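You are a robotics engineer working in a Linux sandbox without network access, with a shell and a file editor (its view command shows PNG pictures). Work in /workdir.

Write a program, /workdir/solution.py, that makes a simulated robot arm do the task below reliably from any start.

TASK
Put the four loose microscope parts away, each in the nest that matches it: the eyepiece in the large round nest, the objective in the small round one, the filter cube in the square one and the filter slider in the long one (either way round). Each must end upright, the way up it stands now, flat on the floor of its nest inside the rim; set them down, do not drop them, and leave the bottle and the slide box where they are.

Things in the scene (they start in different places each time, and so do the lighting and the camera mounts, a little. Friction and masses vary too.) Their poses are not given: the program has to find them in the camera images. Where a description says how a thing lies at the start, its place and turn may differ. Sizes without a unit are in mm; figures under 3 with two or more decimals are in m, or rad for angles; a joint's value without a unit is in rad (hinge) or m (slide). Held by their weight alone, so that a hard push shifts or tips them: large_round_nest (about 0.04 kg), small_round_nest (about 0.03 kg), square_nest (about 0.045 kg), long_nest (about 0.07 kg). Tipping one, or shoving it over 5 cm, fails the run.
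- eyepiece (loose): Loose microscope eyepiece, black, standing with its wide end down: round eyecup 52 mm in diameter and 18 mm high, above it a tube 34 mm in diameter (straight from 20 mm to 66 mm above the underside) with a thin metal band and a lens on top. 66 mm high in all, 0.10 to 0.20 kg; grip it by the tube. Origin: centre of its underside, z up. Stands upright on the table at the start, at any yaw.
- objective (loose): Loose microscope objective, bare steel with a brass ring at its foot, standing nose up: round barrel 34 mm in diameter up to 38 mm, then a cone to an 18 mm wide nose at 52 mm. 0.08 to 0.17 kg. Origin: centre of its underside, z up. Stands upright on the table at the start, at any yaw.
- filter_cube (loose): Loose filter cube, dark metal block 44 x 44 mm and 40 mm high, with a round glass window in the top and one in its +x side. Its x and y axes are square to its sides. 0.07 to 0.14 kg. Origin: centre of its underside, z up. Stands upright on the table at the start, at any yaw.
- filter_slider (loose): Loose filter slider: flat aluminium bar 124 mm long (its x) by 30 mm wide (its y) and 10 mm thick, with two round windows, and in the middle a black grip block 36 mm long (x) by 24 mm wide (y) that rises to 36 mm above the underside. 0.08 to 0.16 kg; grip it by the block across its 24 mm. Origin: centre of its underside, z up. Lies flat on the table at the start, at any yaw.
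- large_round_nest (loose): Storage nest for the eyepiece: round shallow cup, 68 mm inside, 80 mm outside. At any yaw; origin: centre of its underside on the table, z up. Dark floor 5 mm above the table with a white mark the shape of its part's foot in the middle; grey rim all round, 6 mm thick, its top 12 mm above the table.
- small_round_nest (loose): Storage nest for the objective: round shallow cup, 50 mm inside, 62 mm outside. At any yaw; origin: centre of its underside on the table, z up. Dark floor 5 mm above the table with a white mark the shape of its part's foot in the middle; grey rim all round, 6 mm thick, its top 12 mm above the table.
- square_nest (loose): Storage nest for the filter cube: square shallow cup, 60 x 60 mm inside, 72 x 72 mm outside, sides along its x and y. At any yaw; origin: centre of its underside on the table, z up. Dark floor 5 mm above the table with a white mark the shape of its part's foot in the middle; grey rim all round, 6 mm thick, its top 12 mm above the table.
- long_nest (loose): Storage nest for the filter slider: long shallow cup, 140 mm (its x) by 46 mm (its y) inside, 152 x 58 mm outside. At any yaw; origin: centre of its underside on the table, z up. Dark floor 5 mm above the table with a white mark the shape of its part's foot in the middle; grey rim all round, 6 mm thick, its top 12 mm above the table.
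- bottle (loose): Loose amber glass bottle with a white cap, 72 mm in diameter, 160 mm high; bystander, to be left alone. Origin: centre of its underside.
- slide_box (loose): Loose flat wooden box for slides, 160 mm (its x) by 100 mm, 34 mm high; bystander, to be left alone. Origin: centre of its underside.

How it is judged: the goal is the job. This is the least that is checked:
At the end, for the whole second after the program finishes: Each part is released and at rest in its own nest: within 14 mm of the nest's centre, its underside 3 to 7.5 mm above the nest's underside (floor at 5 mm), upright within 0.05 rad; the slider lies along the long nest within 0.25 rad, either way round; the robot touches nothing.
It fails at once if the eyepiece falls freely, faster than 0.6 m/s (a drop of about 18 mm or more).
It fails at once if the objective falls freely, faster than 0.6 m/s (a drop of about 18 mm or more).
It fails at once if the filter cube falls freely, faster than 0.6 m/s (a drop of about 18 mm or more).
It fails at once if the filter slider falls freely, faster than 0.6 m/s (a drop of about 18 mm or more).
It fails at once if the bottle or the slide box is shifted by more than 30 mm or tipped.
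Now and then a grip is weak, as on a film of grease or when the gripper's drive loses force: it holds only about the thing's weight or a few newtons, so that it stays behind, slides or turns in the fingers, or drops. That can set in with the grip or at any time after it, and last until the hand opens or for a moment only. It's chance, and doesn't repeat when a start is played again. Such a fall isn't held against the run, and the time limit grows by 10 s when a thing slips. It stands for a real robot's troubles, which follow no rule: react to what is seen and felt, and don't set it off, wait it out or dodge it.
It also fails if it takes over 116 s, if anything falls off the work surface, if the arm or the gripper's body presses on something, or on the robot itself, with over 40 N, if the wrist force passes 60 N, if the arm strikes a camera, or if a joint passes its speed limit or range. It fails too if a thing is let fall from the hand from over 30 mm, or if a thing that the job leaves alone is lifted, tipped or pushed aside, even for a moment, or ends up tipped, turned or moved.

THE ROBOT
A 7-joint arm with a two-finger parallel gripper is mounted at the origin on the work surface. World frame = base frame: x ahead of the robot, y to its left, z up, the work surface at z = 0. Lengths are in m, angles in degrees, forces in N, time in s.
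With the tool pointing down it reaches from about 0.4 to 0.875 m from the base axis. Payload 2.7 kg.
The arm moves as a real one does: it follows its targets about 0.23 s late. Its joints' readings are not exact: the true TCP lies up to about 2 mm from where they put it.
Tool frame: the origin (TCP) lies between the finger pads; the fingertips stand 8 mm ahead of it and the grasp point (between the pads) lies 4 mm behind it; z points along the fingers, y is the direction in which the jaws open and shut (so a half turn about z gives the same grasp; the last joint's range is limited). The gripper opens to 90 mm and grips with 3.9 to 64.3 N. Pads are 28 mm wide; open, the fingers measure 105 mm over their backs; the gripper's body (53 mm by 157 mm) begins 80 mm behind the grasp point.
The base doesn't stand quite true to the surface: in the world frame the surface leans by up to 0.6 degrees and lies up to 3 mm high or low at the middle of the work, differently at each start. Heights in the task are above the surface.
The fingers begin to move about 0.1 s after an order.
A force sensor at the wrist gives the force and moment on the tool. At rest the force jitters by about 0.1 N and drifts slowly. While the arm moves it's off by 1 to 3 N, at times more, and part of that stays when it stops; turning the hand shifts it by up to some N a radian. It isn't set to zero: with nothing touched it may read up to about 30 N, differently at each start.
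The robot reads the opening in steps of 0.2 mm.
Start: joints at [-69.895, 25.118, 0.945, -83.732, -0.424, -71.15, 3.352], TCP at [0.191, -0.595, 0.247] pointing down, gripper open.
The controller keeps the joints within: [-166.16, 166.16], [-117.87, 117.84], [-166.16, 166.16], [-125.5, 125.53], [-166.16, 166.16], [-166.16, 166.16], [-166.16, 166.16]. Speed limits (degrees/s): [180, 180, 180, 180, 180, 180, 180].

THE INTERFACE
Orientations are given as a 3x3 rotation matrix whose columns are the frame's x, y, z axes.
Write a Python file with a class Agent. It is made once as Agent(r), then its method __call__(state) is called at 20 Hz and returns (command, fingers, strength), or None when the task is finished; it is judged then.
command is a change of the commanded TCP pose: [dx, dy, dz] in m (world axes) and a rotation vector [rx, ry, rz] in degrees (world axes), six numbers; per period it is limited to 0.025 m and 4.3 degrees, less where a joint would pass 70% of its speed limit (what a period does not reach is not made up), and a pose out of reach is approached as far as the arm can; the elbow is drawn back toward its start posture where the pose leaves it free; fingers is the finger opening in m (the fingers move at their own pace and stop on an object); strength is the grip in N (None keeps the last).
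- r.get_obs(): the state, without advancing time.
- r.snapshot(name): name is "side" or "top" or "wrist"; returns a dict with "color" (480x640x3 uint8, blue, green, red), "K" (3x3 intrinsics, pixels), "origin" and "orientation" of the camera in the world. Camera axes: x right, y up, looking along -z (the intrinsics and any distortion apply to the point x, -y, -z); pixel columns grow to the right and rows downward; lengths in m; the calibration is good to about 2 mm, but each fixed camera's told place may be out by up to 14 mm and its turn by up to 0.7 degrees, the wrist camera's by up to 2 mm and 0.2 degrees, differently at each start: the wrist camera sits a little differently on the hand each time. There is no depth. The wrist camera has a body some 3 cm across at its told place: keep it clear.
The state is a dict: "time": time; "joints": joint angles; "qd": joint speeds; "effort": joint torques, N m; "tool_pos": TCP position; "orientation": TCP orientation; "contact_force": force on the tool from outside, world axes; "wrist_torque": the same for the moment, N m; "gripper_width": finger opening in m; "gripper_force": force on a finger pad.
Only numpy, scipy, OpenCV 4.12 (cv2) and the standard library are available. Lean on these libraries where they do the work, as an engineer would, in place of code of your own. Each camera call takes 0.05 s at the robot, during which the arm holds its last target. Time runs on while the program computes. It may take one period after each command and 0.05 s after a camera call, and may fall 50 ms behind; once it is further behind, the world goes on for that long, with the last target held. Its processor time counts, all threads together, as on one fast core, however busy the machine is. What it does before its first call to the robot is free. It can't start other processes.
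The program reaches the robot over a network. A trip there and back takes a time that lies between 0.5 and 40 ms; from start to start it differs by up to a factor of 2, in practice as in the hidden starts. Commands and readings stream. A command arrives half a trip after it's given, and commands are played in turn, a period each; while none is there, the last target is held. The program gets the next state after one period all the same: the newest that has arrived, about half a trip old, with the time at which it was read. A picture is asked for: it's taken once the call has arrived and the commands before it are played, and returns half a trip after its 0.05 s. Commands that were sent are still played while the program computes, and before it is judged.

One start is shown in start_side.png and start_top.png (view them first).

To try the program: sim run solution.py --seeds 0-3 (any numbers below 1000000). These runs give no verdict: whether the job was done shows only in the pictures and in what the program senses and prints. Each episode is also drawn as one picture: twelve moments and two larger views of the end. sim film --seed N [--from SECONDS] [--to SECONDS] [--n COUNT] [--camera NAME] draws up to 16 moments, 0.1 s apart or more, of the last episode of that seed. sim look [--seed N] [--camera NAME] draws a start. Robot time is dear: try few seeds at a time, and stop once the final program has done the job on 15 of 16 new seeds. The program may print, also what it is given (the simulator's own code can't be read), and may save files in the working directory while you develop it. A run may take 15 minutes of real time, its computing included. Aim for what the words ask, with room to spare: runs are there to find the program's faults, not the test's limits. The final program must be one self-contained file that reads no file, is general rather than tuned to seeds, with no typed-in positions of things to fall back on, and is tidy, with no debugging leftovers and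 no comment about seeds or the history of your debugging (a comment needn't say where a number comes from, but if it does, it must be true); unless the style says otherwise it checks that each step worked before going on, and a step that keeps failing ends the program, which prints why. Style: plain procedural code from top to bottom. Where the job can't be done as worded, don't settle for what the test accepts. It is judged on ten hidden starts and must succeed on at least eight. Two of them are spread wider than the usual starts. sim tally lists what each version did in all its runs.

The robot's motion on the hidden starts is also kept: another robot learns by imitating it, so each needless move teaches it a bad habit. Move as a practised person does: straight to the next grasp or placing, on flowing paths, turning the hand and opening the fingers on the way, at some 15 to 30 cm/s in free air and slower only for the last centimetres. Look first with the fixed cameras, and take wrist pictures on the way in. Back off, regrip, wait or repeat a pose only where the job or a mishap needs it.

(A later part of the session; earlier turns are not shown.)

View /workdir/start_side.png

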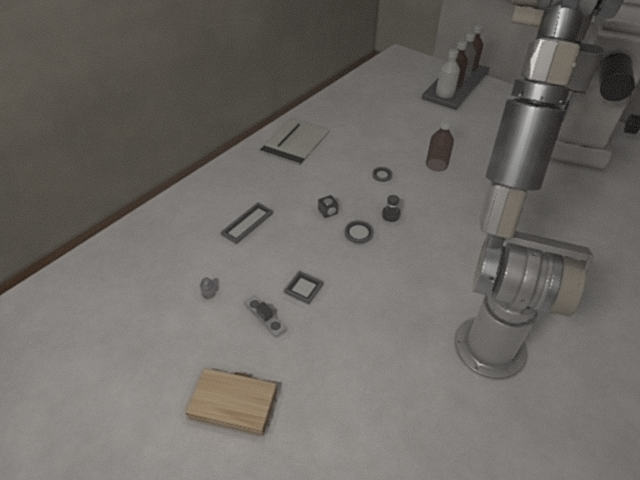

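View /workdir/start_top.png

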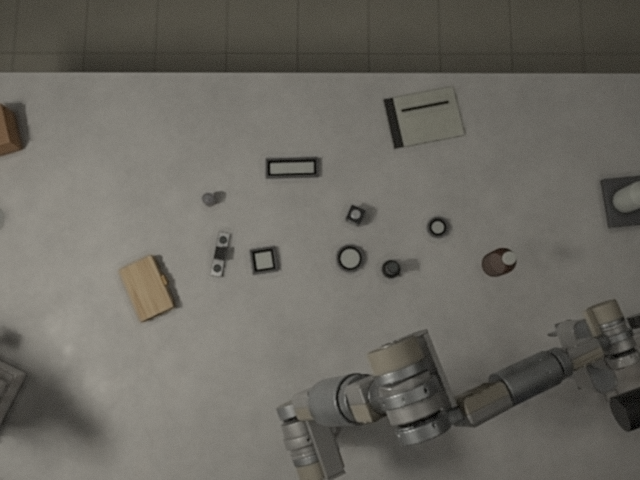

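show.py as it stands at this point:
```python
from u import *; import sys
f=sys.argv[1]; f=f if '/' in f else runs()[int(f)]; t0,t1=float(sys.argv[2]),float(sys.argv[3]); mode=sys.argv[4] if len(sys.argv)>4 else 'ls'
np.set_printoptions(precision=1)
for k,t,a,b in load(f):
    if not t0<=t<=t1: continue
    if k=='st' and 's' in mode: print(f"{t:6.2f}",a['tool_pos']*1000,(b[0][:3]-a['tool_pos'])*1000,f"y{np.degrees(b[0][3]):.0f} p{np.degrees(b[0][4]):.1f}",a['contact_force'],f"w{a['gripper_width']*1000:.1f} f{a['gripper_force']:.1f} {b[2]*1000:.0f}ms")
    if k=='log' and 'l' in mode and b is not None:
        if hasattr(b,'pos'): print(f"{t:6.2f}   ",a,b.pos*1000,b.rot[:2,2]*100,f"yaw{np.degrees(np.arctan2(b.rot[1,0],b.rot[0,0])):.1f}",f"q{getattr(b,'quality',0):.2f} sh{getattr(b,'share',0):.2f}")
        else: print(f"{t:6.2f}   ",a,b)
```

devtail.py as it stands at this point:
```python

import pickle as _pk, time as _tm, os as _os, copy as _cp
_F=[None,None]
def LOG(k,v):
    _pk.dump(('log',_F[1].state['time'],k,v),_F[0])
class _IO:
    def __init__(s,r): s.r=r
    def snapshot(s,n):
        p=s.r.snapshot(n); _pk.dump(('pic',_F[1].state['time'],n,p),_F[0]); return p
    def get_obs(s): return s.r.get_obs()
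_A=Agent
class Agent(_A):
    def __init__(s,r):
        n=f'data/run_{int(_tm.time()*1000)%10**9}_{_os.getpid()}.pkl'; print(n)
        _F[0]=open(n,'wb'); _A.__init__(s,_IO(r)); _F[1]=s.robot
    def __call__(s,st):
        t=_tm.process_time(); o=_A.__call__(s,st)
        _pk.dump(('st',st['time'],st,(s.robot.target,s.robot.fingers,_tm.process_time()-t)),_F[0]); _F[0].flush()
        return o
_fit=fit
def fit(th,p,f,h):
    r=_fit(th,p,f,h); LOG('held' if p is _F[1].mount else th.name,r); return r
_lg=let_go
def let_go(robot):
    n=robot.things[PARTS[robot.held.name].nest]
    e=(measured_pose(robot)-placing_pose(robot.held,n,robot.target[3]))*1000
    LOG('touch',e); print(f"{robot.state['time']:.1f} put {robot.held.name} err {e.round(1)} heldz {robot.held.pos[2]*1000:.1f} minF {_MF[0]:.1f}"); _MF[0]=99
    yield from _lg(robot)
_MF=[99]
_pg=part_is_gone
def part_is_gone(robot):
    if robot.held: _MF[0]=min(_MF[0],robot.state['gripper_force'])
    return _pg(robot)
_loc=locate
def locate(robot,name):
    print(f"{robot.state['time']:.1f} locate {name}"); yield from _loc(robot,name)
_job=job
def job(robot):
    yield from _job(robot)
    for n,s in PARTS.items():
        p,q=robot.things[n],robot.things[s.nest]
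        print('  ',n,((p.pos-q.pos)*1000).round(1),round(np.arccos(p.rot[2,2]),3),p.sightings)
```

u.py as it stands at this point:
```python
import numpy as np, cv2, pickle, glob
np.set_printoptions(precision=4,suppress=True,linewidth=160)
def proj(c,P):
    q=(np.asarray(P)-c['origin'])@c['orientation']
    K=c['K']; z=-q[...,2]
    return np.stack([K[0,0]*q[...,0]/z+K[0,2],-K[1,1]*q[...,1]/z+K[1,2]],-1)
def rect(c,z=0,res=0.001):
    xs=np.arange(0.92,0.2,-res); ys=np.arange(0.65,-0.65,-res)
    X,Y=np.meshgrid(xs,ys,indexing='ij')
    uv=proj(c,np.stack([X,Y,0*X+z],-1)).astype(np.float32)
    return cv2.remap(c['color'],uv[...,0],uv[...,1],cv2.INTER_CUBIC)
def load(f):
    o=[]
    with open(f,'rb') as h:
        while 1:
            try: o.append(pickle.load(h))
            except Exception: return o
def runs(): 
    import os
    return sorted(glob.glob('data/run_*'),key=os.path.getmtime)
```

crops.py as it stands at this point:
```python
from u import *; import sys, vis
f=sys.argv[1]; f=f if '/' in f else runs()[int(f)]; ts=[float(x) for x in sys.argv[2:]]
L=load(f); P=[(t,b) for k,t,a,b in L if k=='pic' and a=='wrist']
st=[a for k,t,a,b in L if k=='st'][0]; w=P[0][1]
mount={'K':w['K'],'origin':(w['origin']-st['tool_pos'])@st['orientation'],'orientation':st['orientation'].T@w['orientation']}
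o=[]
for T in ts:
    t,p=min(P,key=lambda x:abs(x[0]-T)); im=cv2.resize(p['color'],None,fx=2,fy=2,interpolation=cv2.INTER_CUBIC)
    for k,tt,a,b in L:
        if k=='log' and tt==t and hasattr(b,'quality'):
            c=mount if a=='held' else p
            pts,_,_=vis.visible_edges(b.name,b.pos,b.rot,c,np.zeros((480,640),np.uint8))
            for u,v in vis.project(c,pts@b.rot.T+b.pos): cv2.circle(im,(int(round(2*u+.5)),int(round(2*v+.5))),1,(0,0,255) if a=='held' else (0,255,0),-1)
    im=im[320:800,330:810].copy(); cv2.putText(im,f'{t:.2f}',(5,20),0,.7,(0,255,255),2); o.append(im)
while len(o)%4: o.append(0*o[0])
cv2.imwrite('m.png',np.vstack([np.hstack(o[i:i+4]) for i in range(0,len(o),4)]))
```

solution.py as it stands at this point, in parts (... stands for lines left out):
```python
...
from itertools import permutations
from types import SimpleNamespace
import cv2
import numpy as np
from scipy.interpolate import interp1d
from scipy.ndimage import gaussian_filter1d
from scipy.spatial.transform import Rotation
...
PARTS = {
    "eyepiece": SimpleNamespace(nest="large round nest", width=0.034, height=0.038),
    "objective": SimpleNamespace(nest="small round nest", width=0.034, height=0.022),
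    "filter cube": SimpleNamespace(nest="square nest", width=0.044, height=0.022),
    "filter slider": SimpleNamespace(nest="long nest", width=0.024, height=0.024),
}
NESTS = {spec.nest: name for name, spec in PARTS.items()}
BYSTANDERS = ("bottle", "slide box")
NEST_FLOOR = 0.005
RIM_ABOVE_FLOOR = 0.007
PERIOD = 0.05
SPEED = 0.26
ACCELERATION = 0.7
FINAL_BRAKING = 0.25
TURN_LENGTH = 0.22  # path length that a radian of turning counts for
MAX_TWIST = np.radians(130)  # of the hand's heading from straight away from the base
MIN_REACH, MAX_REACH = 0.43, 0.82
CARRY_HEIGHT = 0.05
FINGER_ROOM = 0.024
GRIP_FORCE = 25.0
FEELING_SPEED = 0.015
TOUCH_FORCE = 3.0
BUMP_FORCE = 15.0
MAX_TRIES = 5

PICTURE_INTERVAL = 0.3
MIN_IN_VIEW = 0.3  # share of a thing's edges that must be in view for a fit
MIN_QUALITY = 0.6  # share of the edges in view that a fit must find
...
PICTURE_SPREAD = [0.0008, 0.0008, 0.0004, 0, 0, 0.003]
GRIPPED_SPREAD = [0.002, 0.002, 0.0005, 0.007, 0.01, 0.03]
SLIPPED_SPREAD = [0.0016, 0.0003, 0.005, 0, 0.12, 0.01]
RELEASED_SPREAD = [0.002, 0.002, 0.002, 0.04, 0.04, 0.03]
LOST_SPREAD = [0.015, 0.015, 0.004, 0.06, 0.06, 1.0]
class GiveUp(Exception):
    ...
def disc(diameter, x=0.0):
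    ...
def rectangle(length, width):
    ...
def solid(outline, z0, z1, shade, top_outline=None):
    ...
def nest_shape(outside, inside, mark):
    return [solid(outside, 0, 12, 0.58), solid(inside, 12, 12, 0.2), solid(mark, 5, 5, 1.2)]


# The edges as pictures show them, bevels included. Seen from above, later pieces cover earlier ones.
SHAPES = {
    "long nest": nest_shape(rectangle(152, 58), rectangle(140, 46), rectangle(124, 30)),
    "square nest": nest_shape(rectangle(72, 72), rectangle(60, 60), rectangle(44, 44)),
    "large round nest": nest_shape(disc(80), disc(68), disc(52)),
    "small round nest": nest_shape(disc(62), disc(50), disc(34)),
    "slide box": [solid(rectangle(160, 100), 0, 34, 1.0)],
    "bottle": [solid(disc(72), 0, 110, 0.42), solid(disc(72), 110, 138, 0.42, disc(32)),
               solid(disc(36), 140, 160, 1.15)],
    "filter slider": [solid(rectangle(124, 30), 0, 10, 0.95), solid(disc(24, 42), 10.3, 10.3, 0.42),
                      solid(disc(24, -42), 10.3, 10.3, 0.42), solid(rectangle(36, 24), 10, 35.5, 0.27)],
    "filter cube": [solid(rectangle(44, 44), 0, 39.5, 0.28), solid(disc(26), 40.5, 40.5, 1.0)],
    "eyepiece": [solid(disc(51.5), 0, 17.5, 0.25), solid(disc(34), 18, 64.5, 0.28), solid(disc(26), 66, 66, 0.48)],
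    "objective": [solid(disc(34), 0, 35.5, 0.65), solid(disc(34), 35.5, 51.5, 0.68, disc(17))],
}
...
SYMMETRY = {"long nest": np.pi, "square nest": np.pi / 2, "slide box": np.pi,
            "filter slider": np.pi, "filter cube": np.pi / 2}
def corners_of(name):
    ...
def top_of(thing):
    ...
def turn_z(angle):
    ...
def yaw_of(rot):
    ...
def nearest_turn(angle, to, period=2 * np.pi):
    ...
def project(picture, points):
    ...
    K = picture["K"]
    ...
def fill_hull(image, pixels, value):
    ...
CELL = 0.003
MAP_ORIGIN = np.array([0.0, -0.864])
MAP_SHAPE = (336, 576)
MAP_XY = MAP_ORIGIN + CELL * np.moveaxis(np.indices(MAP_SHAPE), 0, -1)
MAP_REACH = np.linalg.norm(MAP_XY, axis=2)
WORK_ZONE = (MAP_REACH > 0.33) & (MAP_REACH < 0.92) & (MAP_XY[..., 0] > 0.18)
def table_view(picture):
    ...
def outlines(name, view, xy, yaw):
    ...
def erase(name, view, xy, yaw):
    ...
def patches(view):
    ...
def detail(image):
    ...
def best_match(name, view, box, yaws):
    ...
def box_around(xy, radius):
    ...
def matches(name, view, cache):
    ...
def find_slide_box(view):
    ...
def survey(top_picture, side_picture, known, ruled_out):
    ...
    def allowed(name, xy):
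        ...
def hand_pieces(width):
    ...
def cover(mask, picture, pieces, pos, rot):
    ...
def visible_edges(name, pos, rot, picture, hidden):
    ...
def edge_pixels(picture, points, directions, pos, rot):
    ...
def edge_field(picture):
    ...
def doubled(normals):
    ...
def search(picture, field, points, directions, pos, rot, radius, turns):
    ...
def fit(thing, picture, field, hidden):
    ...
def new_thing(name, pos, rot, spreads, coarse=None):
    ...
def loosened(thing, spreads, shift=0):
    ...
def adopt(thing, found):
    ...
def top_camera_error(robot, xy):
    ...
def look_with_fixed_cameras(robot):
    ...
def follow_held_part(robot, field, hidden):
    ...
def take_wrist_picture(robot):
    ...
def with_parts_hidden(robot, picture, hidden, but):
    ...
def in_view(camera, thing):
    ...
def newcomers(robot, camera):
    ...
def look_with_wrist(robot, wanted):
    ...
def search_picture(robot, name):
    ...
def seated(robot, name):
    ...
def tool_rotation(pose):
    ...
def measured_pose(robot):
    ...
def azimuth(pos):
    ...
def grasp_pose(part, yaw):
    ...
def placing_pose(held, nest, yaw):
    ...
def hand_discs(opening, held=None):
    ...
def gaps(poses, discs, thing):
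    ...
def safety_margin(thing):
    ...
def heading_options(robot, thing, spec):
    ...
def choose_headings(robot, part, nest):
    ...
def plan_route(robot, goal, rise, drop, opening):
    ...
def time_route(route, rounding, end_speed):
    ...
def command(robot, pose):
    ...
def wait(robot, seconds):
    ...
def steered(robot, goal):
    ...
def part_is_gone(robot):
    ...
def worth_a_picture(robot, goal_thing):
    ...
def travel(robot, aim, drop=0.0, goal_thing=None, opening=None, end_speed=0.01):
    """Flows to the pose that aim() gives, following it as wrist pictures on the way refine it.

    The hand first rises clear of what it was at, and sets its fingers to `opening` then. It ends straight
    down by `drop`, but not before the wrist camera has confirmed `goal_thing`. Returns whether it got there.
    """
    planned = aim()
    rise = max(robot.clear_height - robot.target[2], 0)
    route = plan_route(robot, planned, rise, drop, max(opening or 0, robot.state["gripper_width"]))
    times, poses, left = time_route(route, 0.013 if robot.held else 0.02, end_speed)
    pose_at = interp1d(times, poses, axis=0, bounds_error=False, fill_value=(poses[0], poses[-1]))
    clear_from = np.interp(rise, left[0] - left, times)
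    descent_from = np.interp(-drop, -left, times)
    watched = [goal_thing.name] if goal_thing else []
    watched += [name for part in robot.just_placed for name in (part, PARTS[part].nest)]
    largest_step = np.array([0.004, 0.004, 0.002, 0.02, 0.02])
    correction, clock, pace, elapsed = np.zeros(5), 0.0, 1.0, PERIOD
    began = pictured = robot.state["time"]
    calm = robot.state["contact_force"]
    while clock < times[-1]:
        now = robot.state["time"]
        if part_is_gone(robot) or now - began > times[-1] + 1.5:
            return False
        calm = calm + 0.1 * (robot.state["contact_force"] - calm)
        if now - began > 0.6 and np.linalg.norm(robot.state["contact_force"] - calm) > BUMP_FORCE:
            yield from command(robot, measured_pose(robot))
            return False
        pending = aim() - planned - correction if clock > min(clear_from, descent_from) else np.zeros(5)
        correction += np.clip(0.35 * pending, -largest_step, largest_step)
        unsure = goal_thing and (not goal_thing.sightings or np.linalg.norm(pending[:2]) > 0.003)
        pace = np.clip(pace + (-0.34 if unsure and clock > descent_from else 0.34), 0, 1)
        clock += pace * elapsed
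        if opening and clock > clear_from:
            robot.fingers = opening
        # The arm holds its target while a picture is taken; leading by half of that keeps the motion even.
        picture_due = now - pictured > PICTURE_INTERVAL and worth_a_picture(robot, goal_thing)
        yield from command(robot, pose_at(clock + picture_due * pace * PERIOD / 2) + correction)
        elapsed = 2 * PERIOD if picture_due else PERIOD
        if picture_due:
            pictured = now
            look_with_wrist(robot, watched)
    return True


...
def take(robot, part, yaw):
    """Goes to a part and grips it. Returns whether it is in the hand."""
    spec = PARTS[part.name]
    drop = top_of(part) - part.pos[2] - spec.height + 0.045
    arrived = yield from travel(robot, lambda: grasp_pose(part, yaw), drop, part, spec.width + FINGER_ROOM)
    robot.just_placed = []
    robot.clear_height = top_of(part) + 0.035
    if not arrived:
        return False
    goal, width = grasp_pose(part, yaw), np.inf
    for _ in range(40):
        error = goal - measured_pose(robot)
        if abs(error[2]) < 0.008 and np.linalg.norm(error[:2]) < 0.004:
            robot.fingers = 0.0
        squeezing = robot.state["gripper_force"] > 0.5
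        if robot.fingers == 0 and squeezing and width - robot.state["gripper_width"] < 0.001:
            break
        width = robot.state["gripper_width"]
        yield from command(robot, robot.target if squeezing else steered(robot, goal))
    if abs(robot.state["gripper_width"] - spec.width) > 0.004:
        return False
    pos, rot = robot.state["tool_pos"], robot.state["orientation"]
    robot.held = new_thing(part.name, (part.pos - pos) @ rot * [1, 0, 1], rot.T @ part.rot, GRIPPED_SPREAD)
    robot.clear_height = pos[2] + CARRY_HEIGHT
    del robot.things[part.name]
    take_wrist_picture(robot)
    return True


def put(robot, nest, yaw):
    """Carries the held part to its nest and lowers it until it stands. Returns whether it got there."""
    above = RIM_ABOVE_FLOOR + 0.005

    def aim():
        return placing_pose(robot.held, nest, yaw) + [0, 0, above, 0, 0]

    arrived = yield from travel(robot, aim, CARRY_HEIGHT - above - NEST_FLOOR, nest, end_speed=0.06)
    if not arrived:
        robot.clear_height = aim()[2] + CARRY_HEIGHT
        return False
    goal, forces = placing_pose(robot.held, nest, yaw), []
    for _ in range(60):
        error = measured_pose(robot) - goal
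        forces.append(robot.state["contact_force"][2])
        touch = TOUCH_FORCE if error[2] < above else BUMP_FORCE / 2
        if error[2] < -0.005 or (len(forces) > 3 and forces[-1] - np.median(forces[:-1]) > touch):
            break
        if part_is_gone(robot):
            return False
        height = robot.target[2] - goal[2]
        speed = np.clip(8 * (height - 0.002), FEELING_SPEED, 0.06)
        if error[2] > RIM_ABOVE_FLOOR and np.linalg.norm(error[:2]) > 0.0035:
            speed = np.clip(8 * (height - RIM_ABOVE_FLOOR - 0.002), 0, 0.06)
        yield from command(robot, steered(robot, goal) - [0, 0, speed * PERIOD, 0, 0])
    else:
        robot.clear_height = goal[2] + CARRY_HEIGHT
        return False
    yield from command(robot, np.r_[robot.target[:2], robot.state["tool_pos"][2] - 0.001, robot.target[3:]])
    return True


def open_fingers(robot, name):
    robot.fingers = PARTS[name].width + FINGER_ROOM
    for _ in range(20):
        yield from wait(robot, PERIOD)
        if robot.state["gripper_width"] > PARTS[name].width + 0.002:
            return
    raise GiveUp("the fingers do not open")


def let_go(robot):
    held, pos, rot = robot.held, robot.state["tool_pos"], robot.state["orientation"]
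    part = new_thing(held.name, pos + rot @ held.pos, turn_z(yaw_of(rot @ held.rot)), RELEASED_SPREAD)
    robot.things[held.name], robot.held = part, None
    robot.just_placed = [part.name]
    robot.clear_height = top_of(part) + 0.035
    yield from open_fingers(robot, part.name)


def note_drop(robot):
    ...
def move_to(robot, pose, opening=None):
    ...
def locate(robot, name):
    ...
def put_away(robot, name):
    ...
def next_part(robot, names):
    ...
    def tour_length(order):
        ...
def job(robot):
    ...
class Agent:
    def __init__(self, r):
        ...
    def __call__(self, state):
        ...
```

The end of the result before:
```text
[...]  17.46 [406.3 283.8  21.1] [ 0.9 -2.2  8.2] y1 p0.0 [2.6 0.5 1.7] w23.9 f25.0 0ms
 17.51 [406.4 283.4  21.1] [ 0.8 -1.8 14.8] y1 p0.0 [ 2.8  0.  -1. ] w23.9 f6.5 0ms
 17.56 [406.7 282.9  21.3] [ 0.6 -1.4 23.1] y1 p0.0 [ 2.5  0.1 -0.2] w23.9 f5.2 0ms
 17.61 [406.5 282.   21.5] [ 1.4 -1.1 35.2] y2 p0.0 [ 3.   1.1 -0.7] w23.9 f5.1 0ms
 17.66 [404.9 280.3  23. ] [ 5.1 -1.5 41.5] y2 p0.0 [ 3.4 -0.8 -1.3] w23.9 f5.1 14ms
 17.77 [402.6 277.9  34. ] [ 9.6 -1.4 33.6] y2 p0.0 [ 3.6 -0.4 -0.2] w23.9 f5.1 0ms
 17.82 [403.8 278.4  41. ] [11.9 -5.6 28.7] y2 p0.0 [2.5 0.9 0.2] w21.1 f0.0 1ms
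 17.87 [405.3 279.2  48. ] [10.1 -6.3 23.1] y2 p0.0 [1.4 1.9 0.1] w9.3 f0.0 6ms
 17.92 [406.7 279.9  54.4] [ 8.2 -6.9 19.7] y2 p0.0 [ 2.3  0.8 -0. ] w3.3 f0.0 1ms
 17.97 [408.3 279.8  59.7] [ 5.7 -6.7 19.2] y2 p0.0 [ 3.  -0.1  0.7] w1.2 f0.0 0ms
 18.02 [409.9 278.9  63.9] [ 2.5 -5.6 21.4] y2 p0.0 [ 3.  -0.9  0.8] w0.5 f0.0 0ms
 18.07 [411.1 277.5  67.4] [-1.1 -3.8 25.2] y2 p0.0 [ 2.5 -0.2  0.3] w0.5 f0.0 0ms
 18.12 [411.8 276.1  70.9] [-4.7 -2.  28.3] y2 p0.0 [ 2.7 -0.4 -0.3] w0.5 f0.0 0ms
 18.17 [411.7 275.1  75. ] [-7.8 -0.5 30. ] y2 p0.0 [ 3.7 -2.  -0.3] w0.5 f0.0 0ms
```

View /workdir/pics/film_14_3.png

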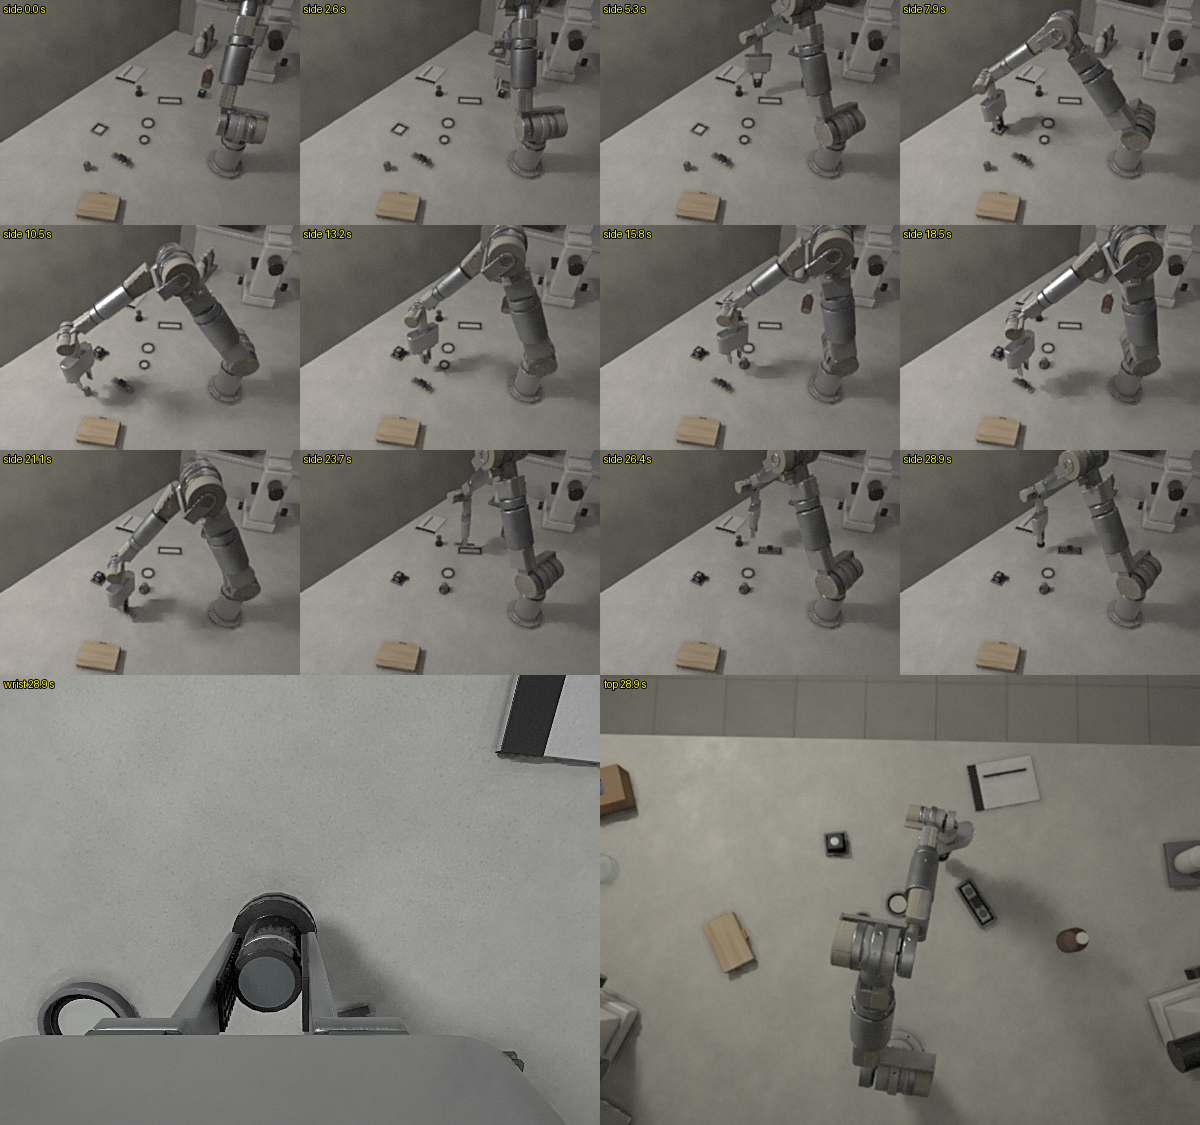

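```bash
cd /workdir; python3 show.py data/run_222824898_8506.pkl 19.2 20.1 s; python3 show.py data/run_222824929_8504.pkl 28.3 29.1 s;  python3 show.py data/run_222824929_8504.pkl 24.4 25 s; cat > bias.py <<'E'
from u import *; import solution as S, sys
names=list(S.PARTS)+list(S.NESTS); A=[];y=[]; R=runs()[int(sys.argv[1]):]
for i,f in enumerate(R):
    last={}; gone=set()
    for k,t,a,b in load(f):
        if k=='log' and hasattr(b,'quality') and b.quality>.6:
            if a=='held':
                gone.add(b.name)
            elif a not in gone and S.NESTS.get(a) not in gone-{None} or (a in S.NESTS and S.NESTS[a]+'!' not in gone): last[a]=b.pos
        if k=='log' and a=='touch': gone|={g+'!' for g in gone}
    for n,p in last.items():
        r=np.zeros(8+3*len(R)); r[names.index(n)]=1; r[8+3*i:11+3*i]=[1,p[0]-.5,p[1]]; A.append(r); y.append(p[2]*1000)
A=np.array(A);y=np.array(y); x=np.linalg.lstsq(np.r_[A,[[1]*8+[0]*3*len(R)]],np.r_[y,0],rcond=None)[0]
print(dict(zip(names,x[:8].round(1))),np.std(A@x-y)); print(x[8:].reshape(-1,3))
E
python3 bias.py 1
```

```text
 19.21 [337.1 291.1  37.6] [-0.8  0.4 -8.4] y70 p0.0 [ -1.4  -1.9 -11.9] w44.0 f24.9 0ms
 19.26 [336.8 291.   35.7] [-0.4  0.5 -7.2] y70 p0.0 [ -1.5  -2.5 -11.9] w44.0 f24.9 0ms
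 19.31 [336.6 290.9  34.1] [-0.   0.6 -6.4] y70 p0.0 [ -1.1  -2.1 -12. ] w44.0 f24.9 0ms
 19.36 [336.5 290.9  32.8] [ 0.2  0.7 -5.9] y70 p0.0 [ -1.3  -1.8 -12.3] w44.0 f24.9 0ms
 19.41 [336.4 290.9  31.8] [ 0.4  0.7 -5.5] y70 p0.0 [ -1.3  -1.8 -12.5] w44.0 f24.9 0ms
 19.46 [336.4 290.9  30.8] [ 0.6  0.7 -5.3] y70 p0.0 [ -1.2  -1.8 -12.3] w44.0 f24.9 0ms
 19.51 [336.3 290.8  29.9] [ 0.9  0.8 -5.1] y70 p0.0 [ -1.   -2.2 -12.3] w44.0 f24.9 0ms
 19.56 [336.3 290.7  28.9] [ 1.1  1.  -4.9] y70 p0.0 [ -1.   -1.9 -12.2] w44.0 f24.9 0ms
 19.61 [336.2 290.6  28.1] [ 1.4  1.2 -4.8] y70 p0.0 [ -1.2  -2.4 -12. ] w44.0 f24.9 0ms
 19.66 [336.1 290.4  27.1] [ 1.6  1.5 -4.7] y70 p0.0 [ -0.9  -1.9 -12.1] w44.0 f24.9 0ms
 19.71 [336.1 290.2  26.3] [ 1.9  1.8 -4.5] y70 p0.0 [ -1.4  -2.3 -11.8] w44.0 f24.9 0ms
 19.76 [336.1 290.2  25.9] [ 1.9  1.8 -1. ] y70 p0.0 [-4.7 -1.3 17.5] w44.0 f24.9 0ms
 19.81 [336.1 290.2  25.9] [ 1.9  1.8 -1. ] y70 p0.0 [-5.2 -2.  15.9] w44.0 f24.9 0ms
 19.86 [336.1 290.2  25.8] [ 1.9  1.8 -1. ] y70 p0.0 [-7.  -3.1 20. ] w44.0 f24.9 1ms
 19.91 [336.1 290.2  25.9] [ 1.9  1.9 -1. ] y70 p0.0 [-5.6 -2.3 12.6] w44.0 f24.9 0ms
 19.96 [336.3 290.2  25.3] [1.7 1.8 1. ] y70 p0.0 [ -0.8  -1.2 -10.6] w46.6 f0.0 6ms
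 20.01 [336.  289.8  24.7] [2.  2.2 4.6] y70 p0.0 [ -1.3  -2.2 -10.9] w51.5 f0.0 1ms
 20.06 [335.8 289.4  24.4] [2.3 2.6 9.9] y70 p0.0 [ -1.3  -1.8 -11. ] w56.9 f0.0 0ms
 28.31 [ 555.2 -193.6   38. ] [-1.7  0.2 -9.8] y26 p0.0 [ 1.4 -4.3 -4.6] w33.2 f25.0 0ms
 28.36 [ 556.  -193.9   36.4] [-2.7  0.6 -8.9] y26 p0.0 [ 2.  -4.7 -4.8] w33.2 f25.0 0ms
 28.41 [ 556.6 -194.2   35. ] [-3.7  1.  -8.3] y26 p0.0 [ 1.5 -4.7 -4.8] w33.2 f25.0 0ms
 28.46 [ 556.7 -194.3   33.7] [-4.2  1.3 -7. ] y26 p0.0 [ 1.9 -4.4 -4.3] w33.2 f25.0 0ms
 28.51 [ 556.1 -194.3   32.3] [-4.   1.4 -6.3] y26 p0.0 [ 2.5 -4.2 -3.6] w33.2 f25.0 0ms
 28.56 [ 555.4 -194.1   31. ] [-3.4  1.3 -5.8] y26 p0.0 [ 1.6 -4.9 -4.4] w33.2 f25.0 1ms
 28.61 [ 554.6 -193.9   30. ] [-2.8  1.3 -5.5] y26 p0.0 [ 1.4 -4.7 -4.4] w33.2 f25.0 0ms
 28.66 [ 553.9 -193.7   29.1] [-2.2  1.2 -5.3] y26 p0.0 [ 1.5 -4.3 -4.3] w33.2 f25.0 0ms
 28.71 [ 553.4 -193.6   28.3] [-1.7  1.1 -5.3] y26 p0.0 [ 0.9 -4.2 -2. ] w33.2 f25.0 1ms
 28.76 [ 553.5 -193.7   28.2] [-1.7  1.2 -1. ] y26 p0.0 [ 0.1 -2.6 10.5] w33.2 f25.0 0ms
 28.81 [ 553.5 -193.7   28.2] [-1.7  1.2 -1. ] y26 p0.0 [-1.4 -1.7 15.9] w33.2 f25.1 0ms
 28.86 [ 553.5 -193.6   28.1] [-1.8  1.2 -0.9] y26 p0.0 [-2.5 -0.9 21.7] w33.2 f25.1 0ms
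 28.91 [ 553.5 -193.7   28.1] [-1.8  1.2 -0.9] y26 p0.0 [-4.1 -0.1 25.6] w33.2 f25.1 0ms
 28.96 [ 553.5 -193.6   27.2] [-1.8  1.2  0. ] y26 p0.0 [ 1.2 -4.7 -5.7] w35.2 f0.0 0ms
 29.01 [ 552.8 -193.2   26.6] [-1.   0.8  2. ] y26 p0.0 [ 1.7 -3.7 -4.2] w39.7 f0.0 7ms
 29.06 [ 552.1 -193.    26.2] [-0.4  0.5  5.5] y26 p0.0 [ 1.8 -4.2 -3.6] w45.2 f0.0 0ms
 24.43 [515.3 395.6  23.2] [-0.2  0.3 -1.5] y34 p0.0 [ 1.8 -4.9 -3. ] w34.2 f0.1 0ms
 24.48 [515.3 395.6  23.2] [-0.2  0.3 -0. ] y34 p0.0 [-0.1 -4.6  3.3] w33.2 f25.0 21ms
 24.60 [515.6 395.7  23.1] [-0.5  0.2  3.1] y34 p0.0 [-1.6 -5.   9.6] w33.2 f25.0 0ms
 24.65 [515.7 395.8  23.1] [-0.6  0.1  8. ] y34 p0.0 [-1.9 -4.9 11.6] w33.2 f25.0 1ms
 24.70 [515.8 395.8  23.1] [-0.7  0.1 14.6] y34 p0.0 [-2.2 -5.1 13.5] w33.2 f25.0 0ms
 24.75 [515.9 395.8  23.1] [-0.8  0.  23. ] y34 p0.0 [-2.2 -5.1 14.3] w33.2 f25.0 1ms
 24.80 [515.9 395.9  23.2] [-1.2 -0.9 35.2] y34 p0.0 [ 0.9 -4.3 -1.9] w33.2 f25.0 0ms
 24.85 [515.4 395.7  23.9] [-1.7 -3.4 42.5] y34 p0.0 [ 1.8 -3.4 -4.9] w33.2 f25.0 13ms
 24.96 [512.2 393.1  32.9] [ 0.3 -3.8 36.6] y34 p0.0 [ 1.4 -4.7 -6.2] w33.2 f25.0 0ms
{'eyepiece': np.float64(0.1), 'objective': np.float64(1.8), 'filter cube': np.float64(-1.5), 'filter slider': np.float64(-2.1), 'large round nest': np.float64(0.2), 'small round nest': np.float64(1.0), 'square nest': np.float64(0.1), 'long nest': np.float64(0.5)} 0.7960055412954499
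[[-1.4317 -9.5023 -0.2851]
 [-2.6135 13.181   0.6602]
 [-2.0323  2.6205  7.9813]]
```

```bash
cd /workdir; python3 - <<'E'
s=open('solution.py').read()
def R(a,b):
    global s
    assert a in s,a
    s=s.replace(a,b)
R("GRIP_FORCE = 25.0","GRIP_FORCE = 18.0"); R("FEELING_SPEED = 0.015","FEELING_SPEED = 0.01")
R("0, 34, 1.0)","0, 34, 0.95)")
R("solid(rectangle(124, 30), 0, 10, 0.95)","solid(rectangle(123.2, 29.5), 0, 10, 0.95)"); R("rectangle(36, 24), 10, 35.5","rectangle(35.6, 23.6), 10, 35.5")
R("disc(24, 42)","disc(24, 41.7)");R("disc(24, -42)","disc(24, -41.7)")
R("solid(rectangle(44, 44), 0, 39.5, 0.28)","solid(rectangle(43.6, 43.6), 0, 39.5, 0.28)")
R("solid(disc(34), 0, 35.5, 0.65), solid(disc(34), 35.5","solid(disc(34.3), 0, 35.5, 0.65), solid(disc(34.3), 35.5")
R("    began = pictured = robot.state[\"time\"]\n","    began = robot.state[\"time\"]\n    pictured = -np.inf if robot.held else began\n")
R("    del robot.things[part.name]\n    take_wrist_picture(robot)\n","    del robot.things[part.name]\n")
R("error[2] < -0.005","error[2] < -0.007")
R("np.clip(8 * (height - 0.002), FEELING_SPEED, 0.06)","np.clip(8 * (height - 0.0025), FEELING_SPEED, 0.06)")
R('''    yield from command(robot, np.r_[robot.target[:2], robot.state["tool_pos"][2] - 0.001, robot.target[3:]])
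''','')
R('''    yield from open_fingers(robot, part.name)
''','''    yield from open_fingers(robot, part.name)
''')
R('''    robot.fingers = PARTS[name].width + FINGER_ROOM
    for _ in range(20):
        yield from wait(robot, PERIOD)
''','''    """Stops pressing down and opens the fingers."""
    robot.fingers = PARTS[name].width + FINGER_ROOM
    rest = np.r_[robot.target[:2], robot.state["tool_pos"][2] + 0.0005, robot.target[3:]]
    for _ in range(20):
        yield from command(robot, rest)
''')
open('solution.py','w').write(s)
d=open('devtail.py').read()
d=d.replace("_pk.dump(('pic',_F[1].state['time'],n,p),_F[0])","_pk.dump(('pic',_F[1].state['time'],n,dict(p,color=cv2.cvtColor(p['color'],cv2.COLOR_BGR2GRAY)) if n=='wrist' else p),_F[0]) if _F[0].tell()<6e7 else 0")
open('devtail.py','w').write(d)
u=open('u.py').read()
u=u.replace("            try: o.append(pickle.load(h))\n","""            try:
                o.append(pickle.load(h))
                if o[-1][0]=='pic' and o[-1][3]['color'].ndim==2: o[-1][3]['color']=cv2.cvtColor(o[-1][3]['color'],cv2.COLOR_GRAY2BGR)
""")
open('u.py','w').write(u)
E
sed -i 's/import sys, vis/import sys, solution as vis/' crops.py
cat > inject.py <<'E'
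_B=Agent
class Agent(_B):
    done=set(); t0=None; n=0
    def __call__(s,st):
        o=_B.__call__(s,st); h=s.robot.held
        if s.n>0 and o: s.n-=1; return o[0],s.w,o[2]
        if h and h.name not in s.done:
            s.t0=s.t0 or st['time']
            if st['time']-s.t0>1.1:
                print(f"{st['time']:.1f} inject {h.name}"); s.done.add(h.name); s.t0=None; s.n=3; s.w=st['gripper_width']+0.001
        return o
E
cat solution.py devtail.py > dev.py; cat dev.py inject.py > dev_drop.py; sim run dev_drop.py --seeds 4
```

```text
seed 4: ran (33.2 s, 1.02 s of it while the program computed)
  peaks (forces smoothed over 0.04 s; joint_speed as a share of its limit): {'wrist_N': 6.2, 'joint_speed': 0.21}
  printed:
    data/run_222930933_23767.pkl
    4.8 inject filter slider
    The filter slider slipped out of the fingers.
    5.3 locate filter slider
    13.7 put filter slider err [-0.1  0.2 -2.3 -0.6 -0. ] heldz 25.2 minF 0.0
    17.6 inject eyepiece
    The eyepiece slipped out of the fingers.
    18.2 locate eyepiece
    Giving up: the eyepiece cannot be found standing upright.
seed 4 drawn, picture: /workdir/pics/film_15_4.png
1 run
```

View /workdir/pics/film_15_4.png

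```bash
cd /workdir; sim film --seed 4 --from 17.5 --to 19.5 --n 12 --camera wrist; python3 show.py -1 17.3 22 l;  python3 show.py -1 17.5 18.5 s
```

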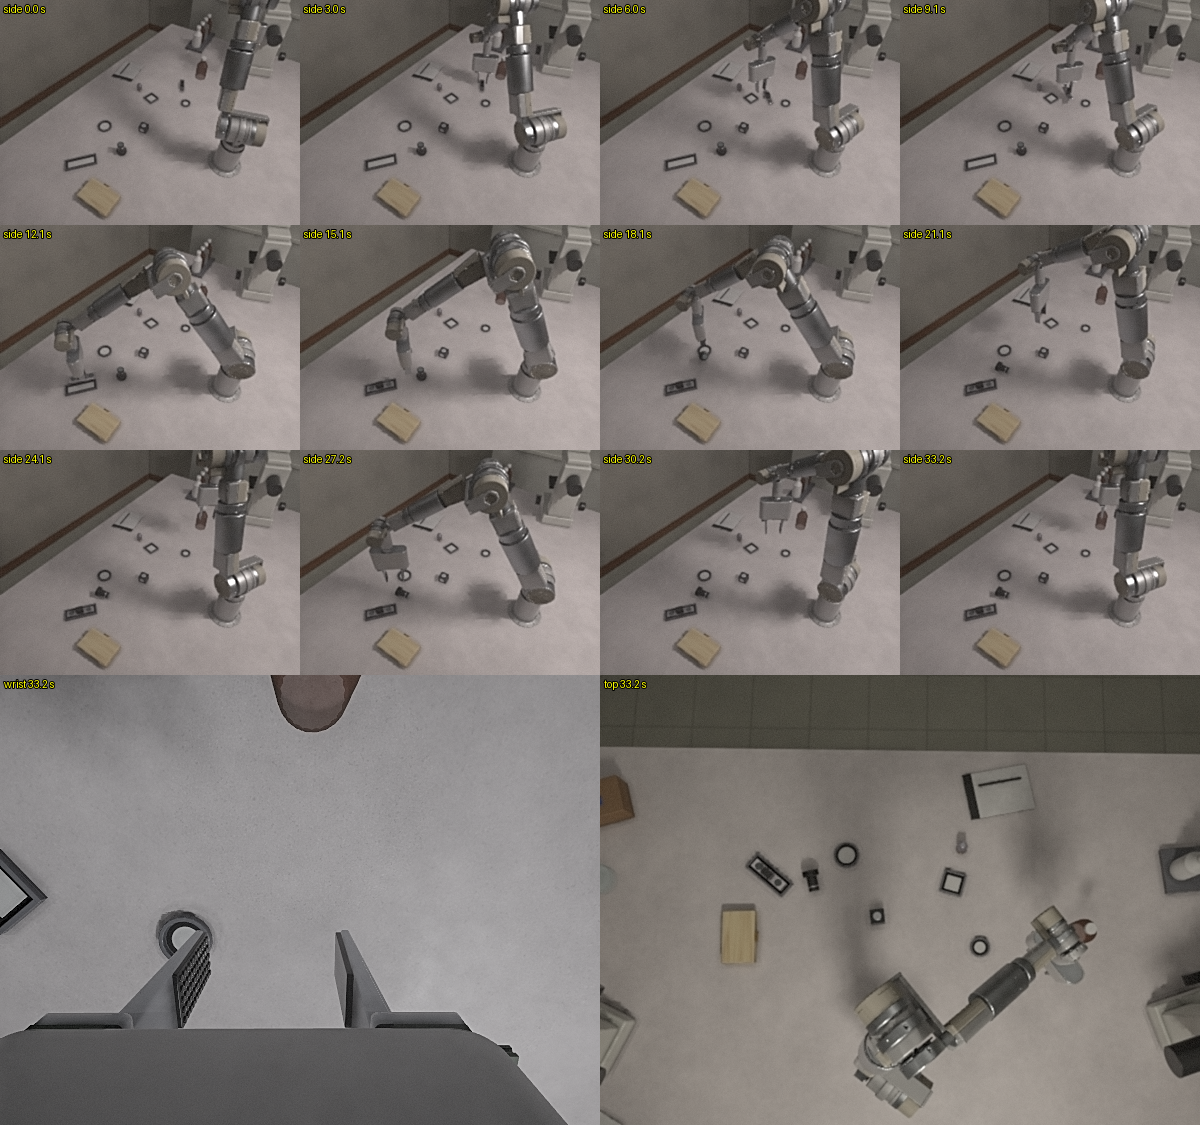

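```text
picture: /workdir/pics/part_0_4.png
 17.45    held [-0.3  0.1 39.1] [1.1 0.6] yaw42.8 q0.91 sh0.66
 17.45    large round nest [637.5 163.7  -0.4] [-0.1  0.1] yaw-0.4 q0.91 sh1.00
 17.76    held [-0.3  0.1 39.1] [1.1 0.6] yaw42.9 q0.91 sh0.66
 17.76    large round nest [637.6 163.5  -0.3] [-0.1  0. ] yaw-0.4 q0.82 sh1.00
 18.07    held [-0.3  0.1 39.1] [1.1 0.6] yaw42.9 q0.04 sh0.59
 18.07    held [-1.2  0.1 36.2] [-10.4   0.6] yaw42.9 q0.12 sh0.51
 18.07    held [-0.4  0.1 49.7] [-0.4  0.6] yaw42.9 q0.09 sh0.63
 18.07    held [-0.3  0.2 64.6] [-0.1  0.7] yaw42.8 q0.17 sh0.80
 18.07    large round nest [637.3 163.5  -0.3] [-0.1  0.1] yaw-0.4 q0.34 sh0.69
 18.62    large round nest [641.6 161.   -0.2] [-0.   0.1] yaw-0.8 q0.85 sh0.83
 18.94    large round nest [641.4 160.9  -0.2] [-0.1  0.1] yaw-0.5 q0.87 sh0.99
 19.45    eyepiece [641.8 161.2  -0. ] [1.9 3.1] yaw2.0 q0.52 sh1.00
 19.45    eyepiece [510.1 184.    3.5] [-1.2  0.5] yaw-8.7 q0.09 sh0.34
 19.45    eyepiece [641.8 161.3   1.5] [-0.6 -0.8] yaw-2.0 q0.45 sh1.00
 19.45    eyepiece [584.2 256.1   2.4] [2.1 1.2] yaw-2.8 q0.24 sh1.00
 19.45    eyepiece [641.8 161.3  -0.2] [2.9 2.8] yaw3.2 q0.54 sh1.00
 19.45    eyepiece [576.5  82.8   2.4] [ 0.8 -2.7] yaw-0.6 q0.08 sh0.60
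 19.45    eyepiece [567.  250.4   2.5] [-0.7 -0.3] yaw-1.3 q0.30 sh1.00
 19.45    eyepiece [646.2  94.6   2.5] [-1.9  1.2] yaw-6.2 q0.14 sh0.88
 19.45    eyepiece [692.5 208.1   2. ] [ 0.1 -2. ] yaw-5.2 q0.08 sh1.00
 19.45    eyepiece [610.8 100.2   1. ] [-0.5  1.4] yaw8.7 q0.09 sh0.71
 19.45    eyepiece [604.8 304.    2.9] [-0.6  2.1] yaw2.8 q0.14 sh1.00
 19.45    eyepiece [707.6 182.9   1.6] [-1.5  0.2] yaw4.7 q0.13 sh1.00
 19.45    eyepiece [492.6 134.6   1.9] [-1.2  1. ] yaw-6.5 q0.10 sh0.49
 19.45    eyepiece [503.4 219.4   1.7] [ 0.  -0.4] yaw2.0 q0.05 sh0.68
 19.45    eyepiece [579.2 270.2   1.3] [2.7 0.6] yaw-5.8 q0.32 sh1.00
 19.45    eyepiece [647.1  56.4   2. ] [-2.   0.1] yaw-0.9 q0.00 sh0.60
 19.45    eyepiece [680.7 272.3   1.6] [-0.3 -1.7] yaw-0.5 q0.01 sh1.00
 19.45    eyepiece [693.8 116.    1.7] [-3.5  0.2] yaw2.6 q0.07 sh1.00
 19.45    eyepiece [725.2 243.    1.7] [-0.9  0.1] yaw-4.6 q0.01 sh0.88
 19.45    eyepiece [524.5 305.6   1.2] [ 2.5 -0.3] yaw1.7 q0.21 sh1.00
 19.45    eyepiece [750.5  66.7   1.6] [0.8 0.7] yaw-2.0 q0.01 sh1.00
 20.53    filter cube [442.4  57.1   0. ] [-0. -0.] yaw7.3 q0.87 sh0.80
 20.84    filter cube [442.6  57.5  -0. ] [-0.  -0.1] yaw7.3 q1.00 sh0.79
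 17.56 [535.3 219.6  95.7] [ 57.1 -27.2  -6.6] y43 p0.0 [-6.2  1.3 -2.8] w32.9 f18.0 1ms
 17.61 [546.6 214.9  95.8] [ 54.6 -27.4  -6.7] y43 p0.0 [-5.4 -0.9 -3.6] w32.9 f18.0 0ms
 17.66 [556.8 209.8  95.8] [ 52.4 -27.1  -6.8] y43 p0.0 [-4.9 -1.7 -4. ] w32.9 f18.0 0ms
 17.71 [567.  204.4  95.8] [ 53.2 -28.6  -7.2] y43 p0.0 [-5.   0.  -3.6] w32.9 f18.0 0ms
 17.76 [577.  199.   95.8] [ 51.9 -29.1  -8.9] y43 p0.0 [-4.1 -1.1 -3.1] w32.9 f18.0 14ms
 17.87 [597.8 188.1  95.9] [ 34.9 -20.7 -11.4] y43 p0.0 [-5.5 -0.9 -2.8] w33.7 f0.0 1ms
 17.92 [605.8 183.5  95.9] [ 29.3 -17.8 -14.9] y43 p0.0 [-10.1   1.9   5.2] w33.9 f4.6 0ms
 17.97 [612.9 179.3  95.6] [ 23.8 -14.7 -19.8] y43 p0.0 [-5.8 -0.1 -3.1] w33.9 f0.0 0ms
 18.02 [619.3 175.2  94.7] [ 18.2 -11.3 -26.9] y43 p0.0 [-5.6 -0.3 -1.9] w31.9 f0.0 1ms
 18.07 [624.8 172.   92.6] [ 12.9  -8.2 -31.4] y43 p0.0 [-5.6 -1.  -1.7] w27.4 f0.0 37ms
 18.18 [631.1 167.   83.8] [  6.6  -3.2 -26.3] y43 p0.0 [-5.  -1.6 -2.3] w14.9 f0.0 0ms
 18.23 [632.1 165.4  78.9] [  5.6  -1.7 -20. ] y43 p0.0 [-5.8 -1.1 -3.4] w9.1 f0.0 4ms
 18.27 [633.5 164.6  74.2] [  4.   -0.9 -12.2] y43 p0.0 [-6.4 -0.4 -4.1] w3.7 f0.0 0ms
 18.32 [634.6 164.2  69.7] [ 2.7 -0.5 -2.8] y43 p0.0 [-6.6 -1.1 -3.9] w1.3 f0.0 0ms
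 18.38 [635.4 163.9  66.3] [ 1.4 -0.3  7.2] y43 p0.0 [-6.3 -0.8 -4.1] w0.5 f0.0 0ms
 18.43 [635.7 163.7  64.3] [-0.1 -0.3 17.3] y43 p0.0 [-6.5 -0.7 -2.9] w0.5 f0.0 0ms
 18.48 [635.8 163.5  64. ] [-2.  -0.3 25.5] y43 p0.0 [-6.9 -0.4 -2.5] w0.5 f0.0 1ms
```

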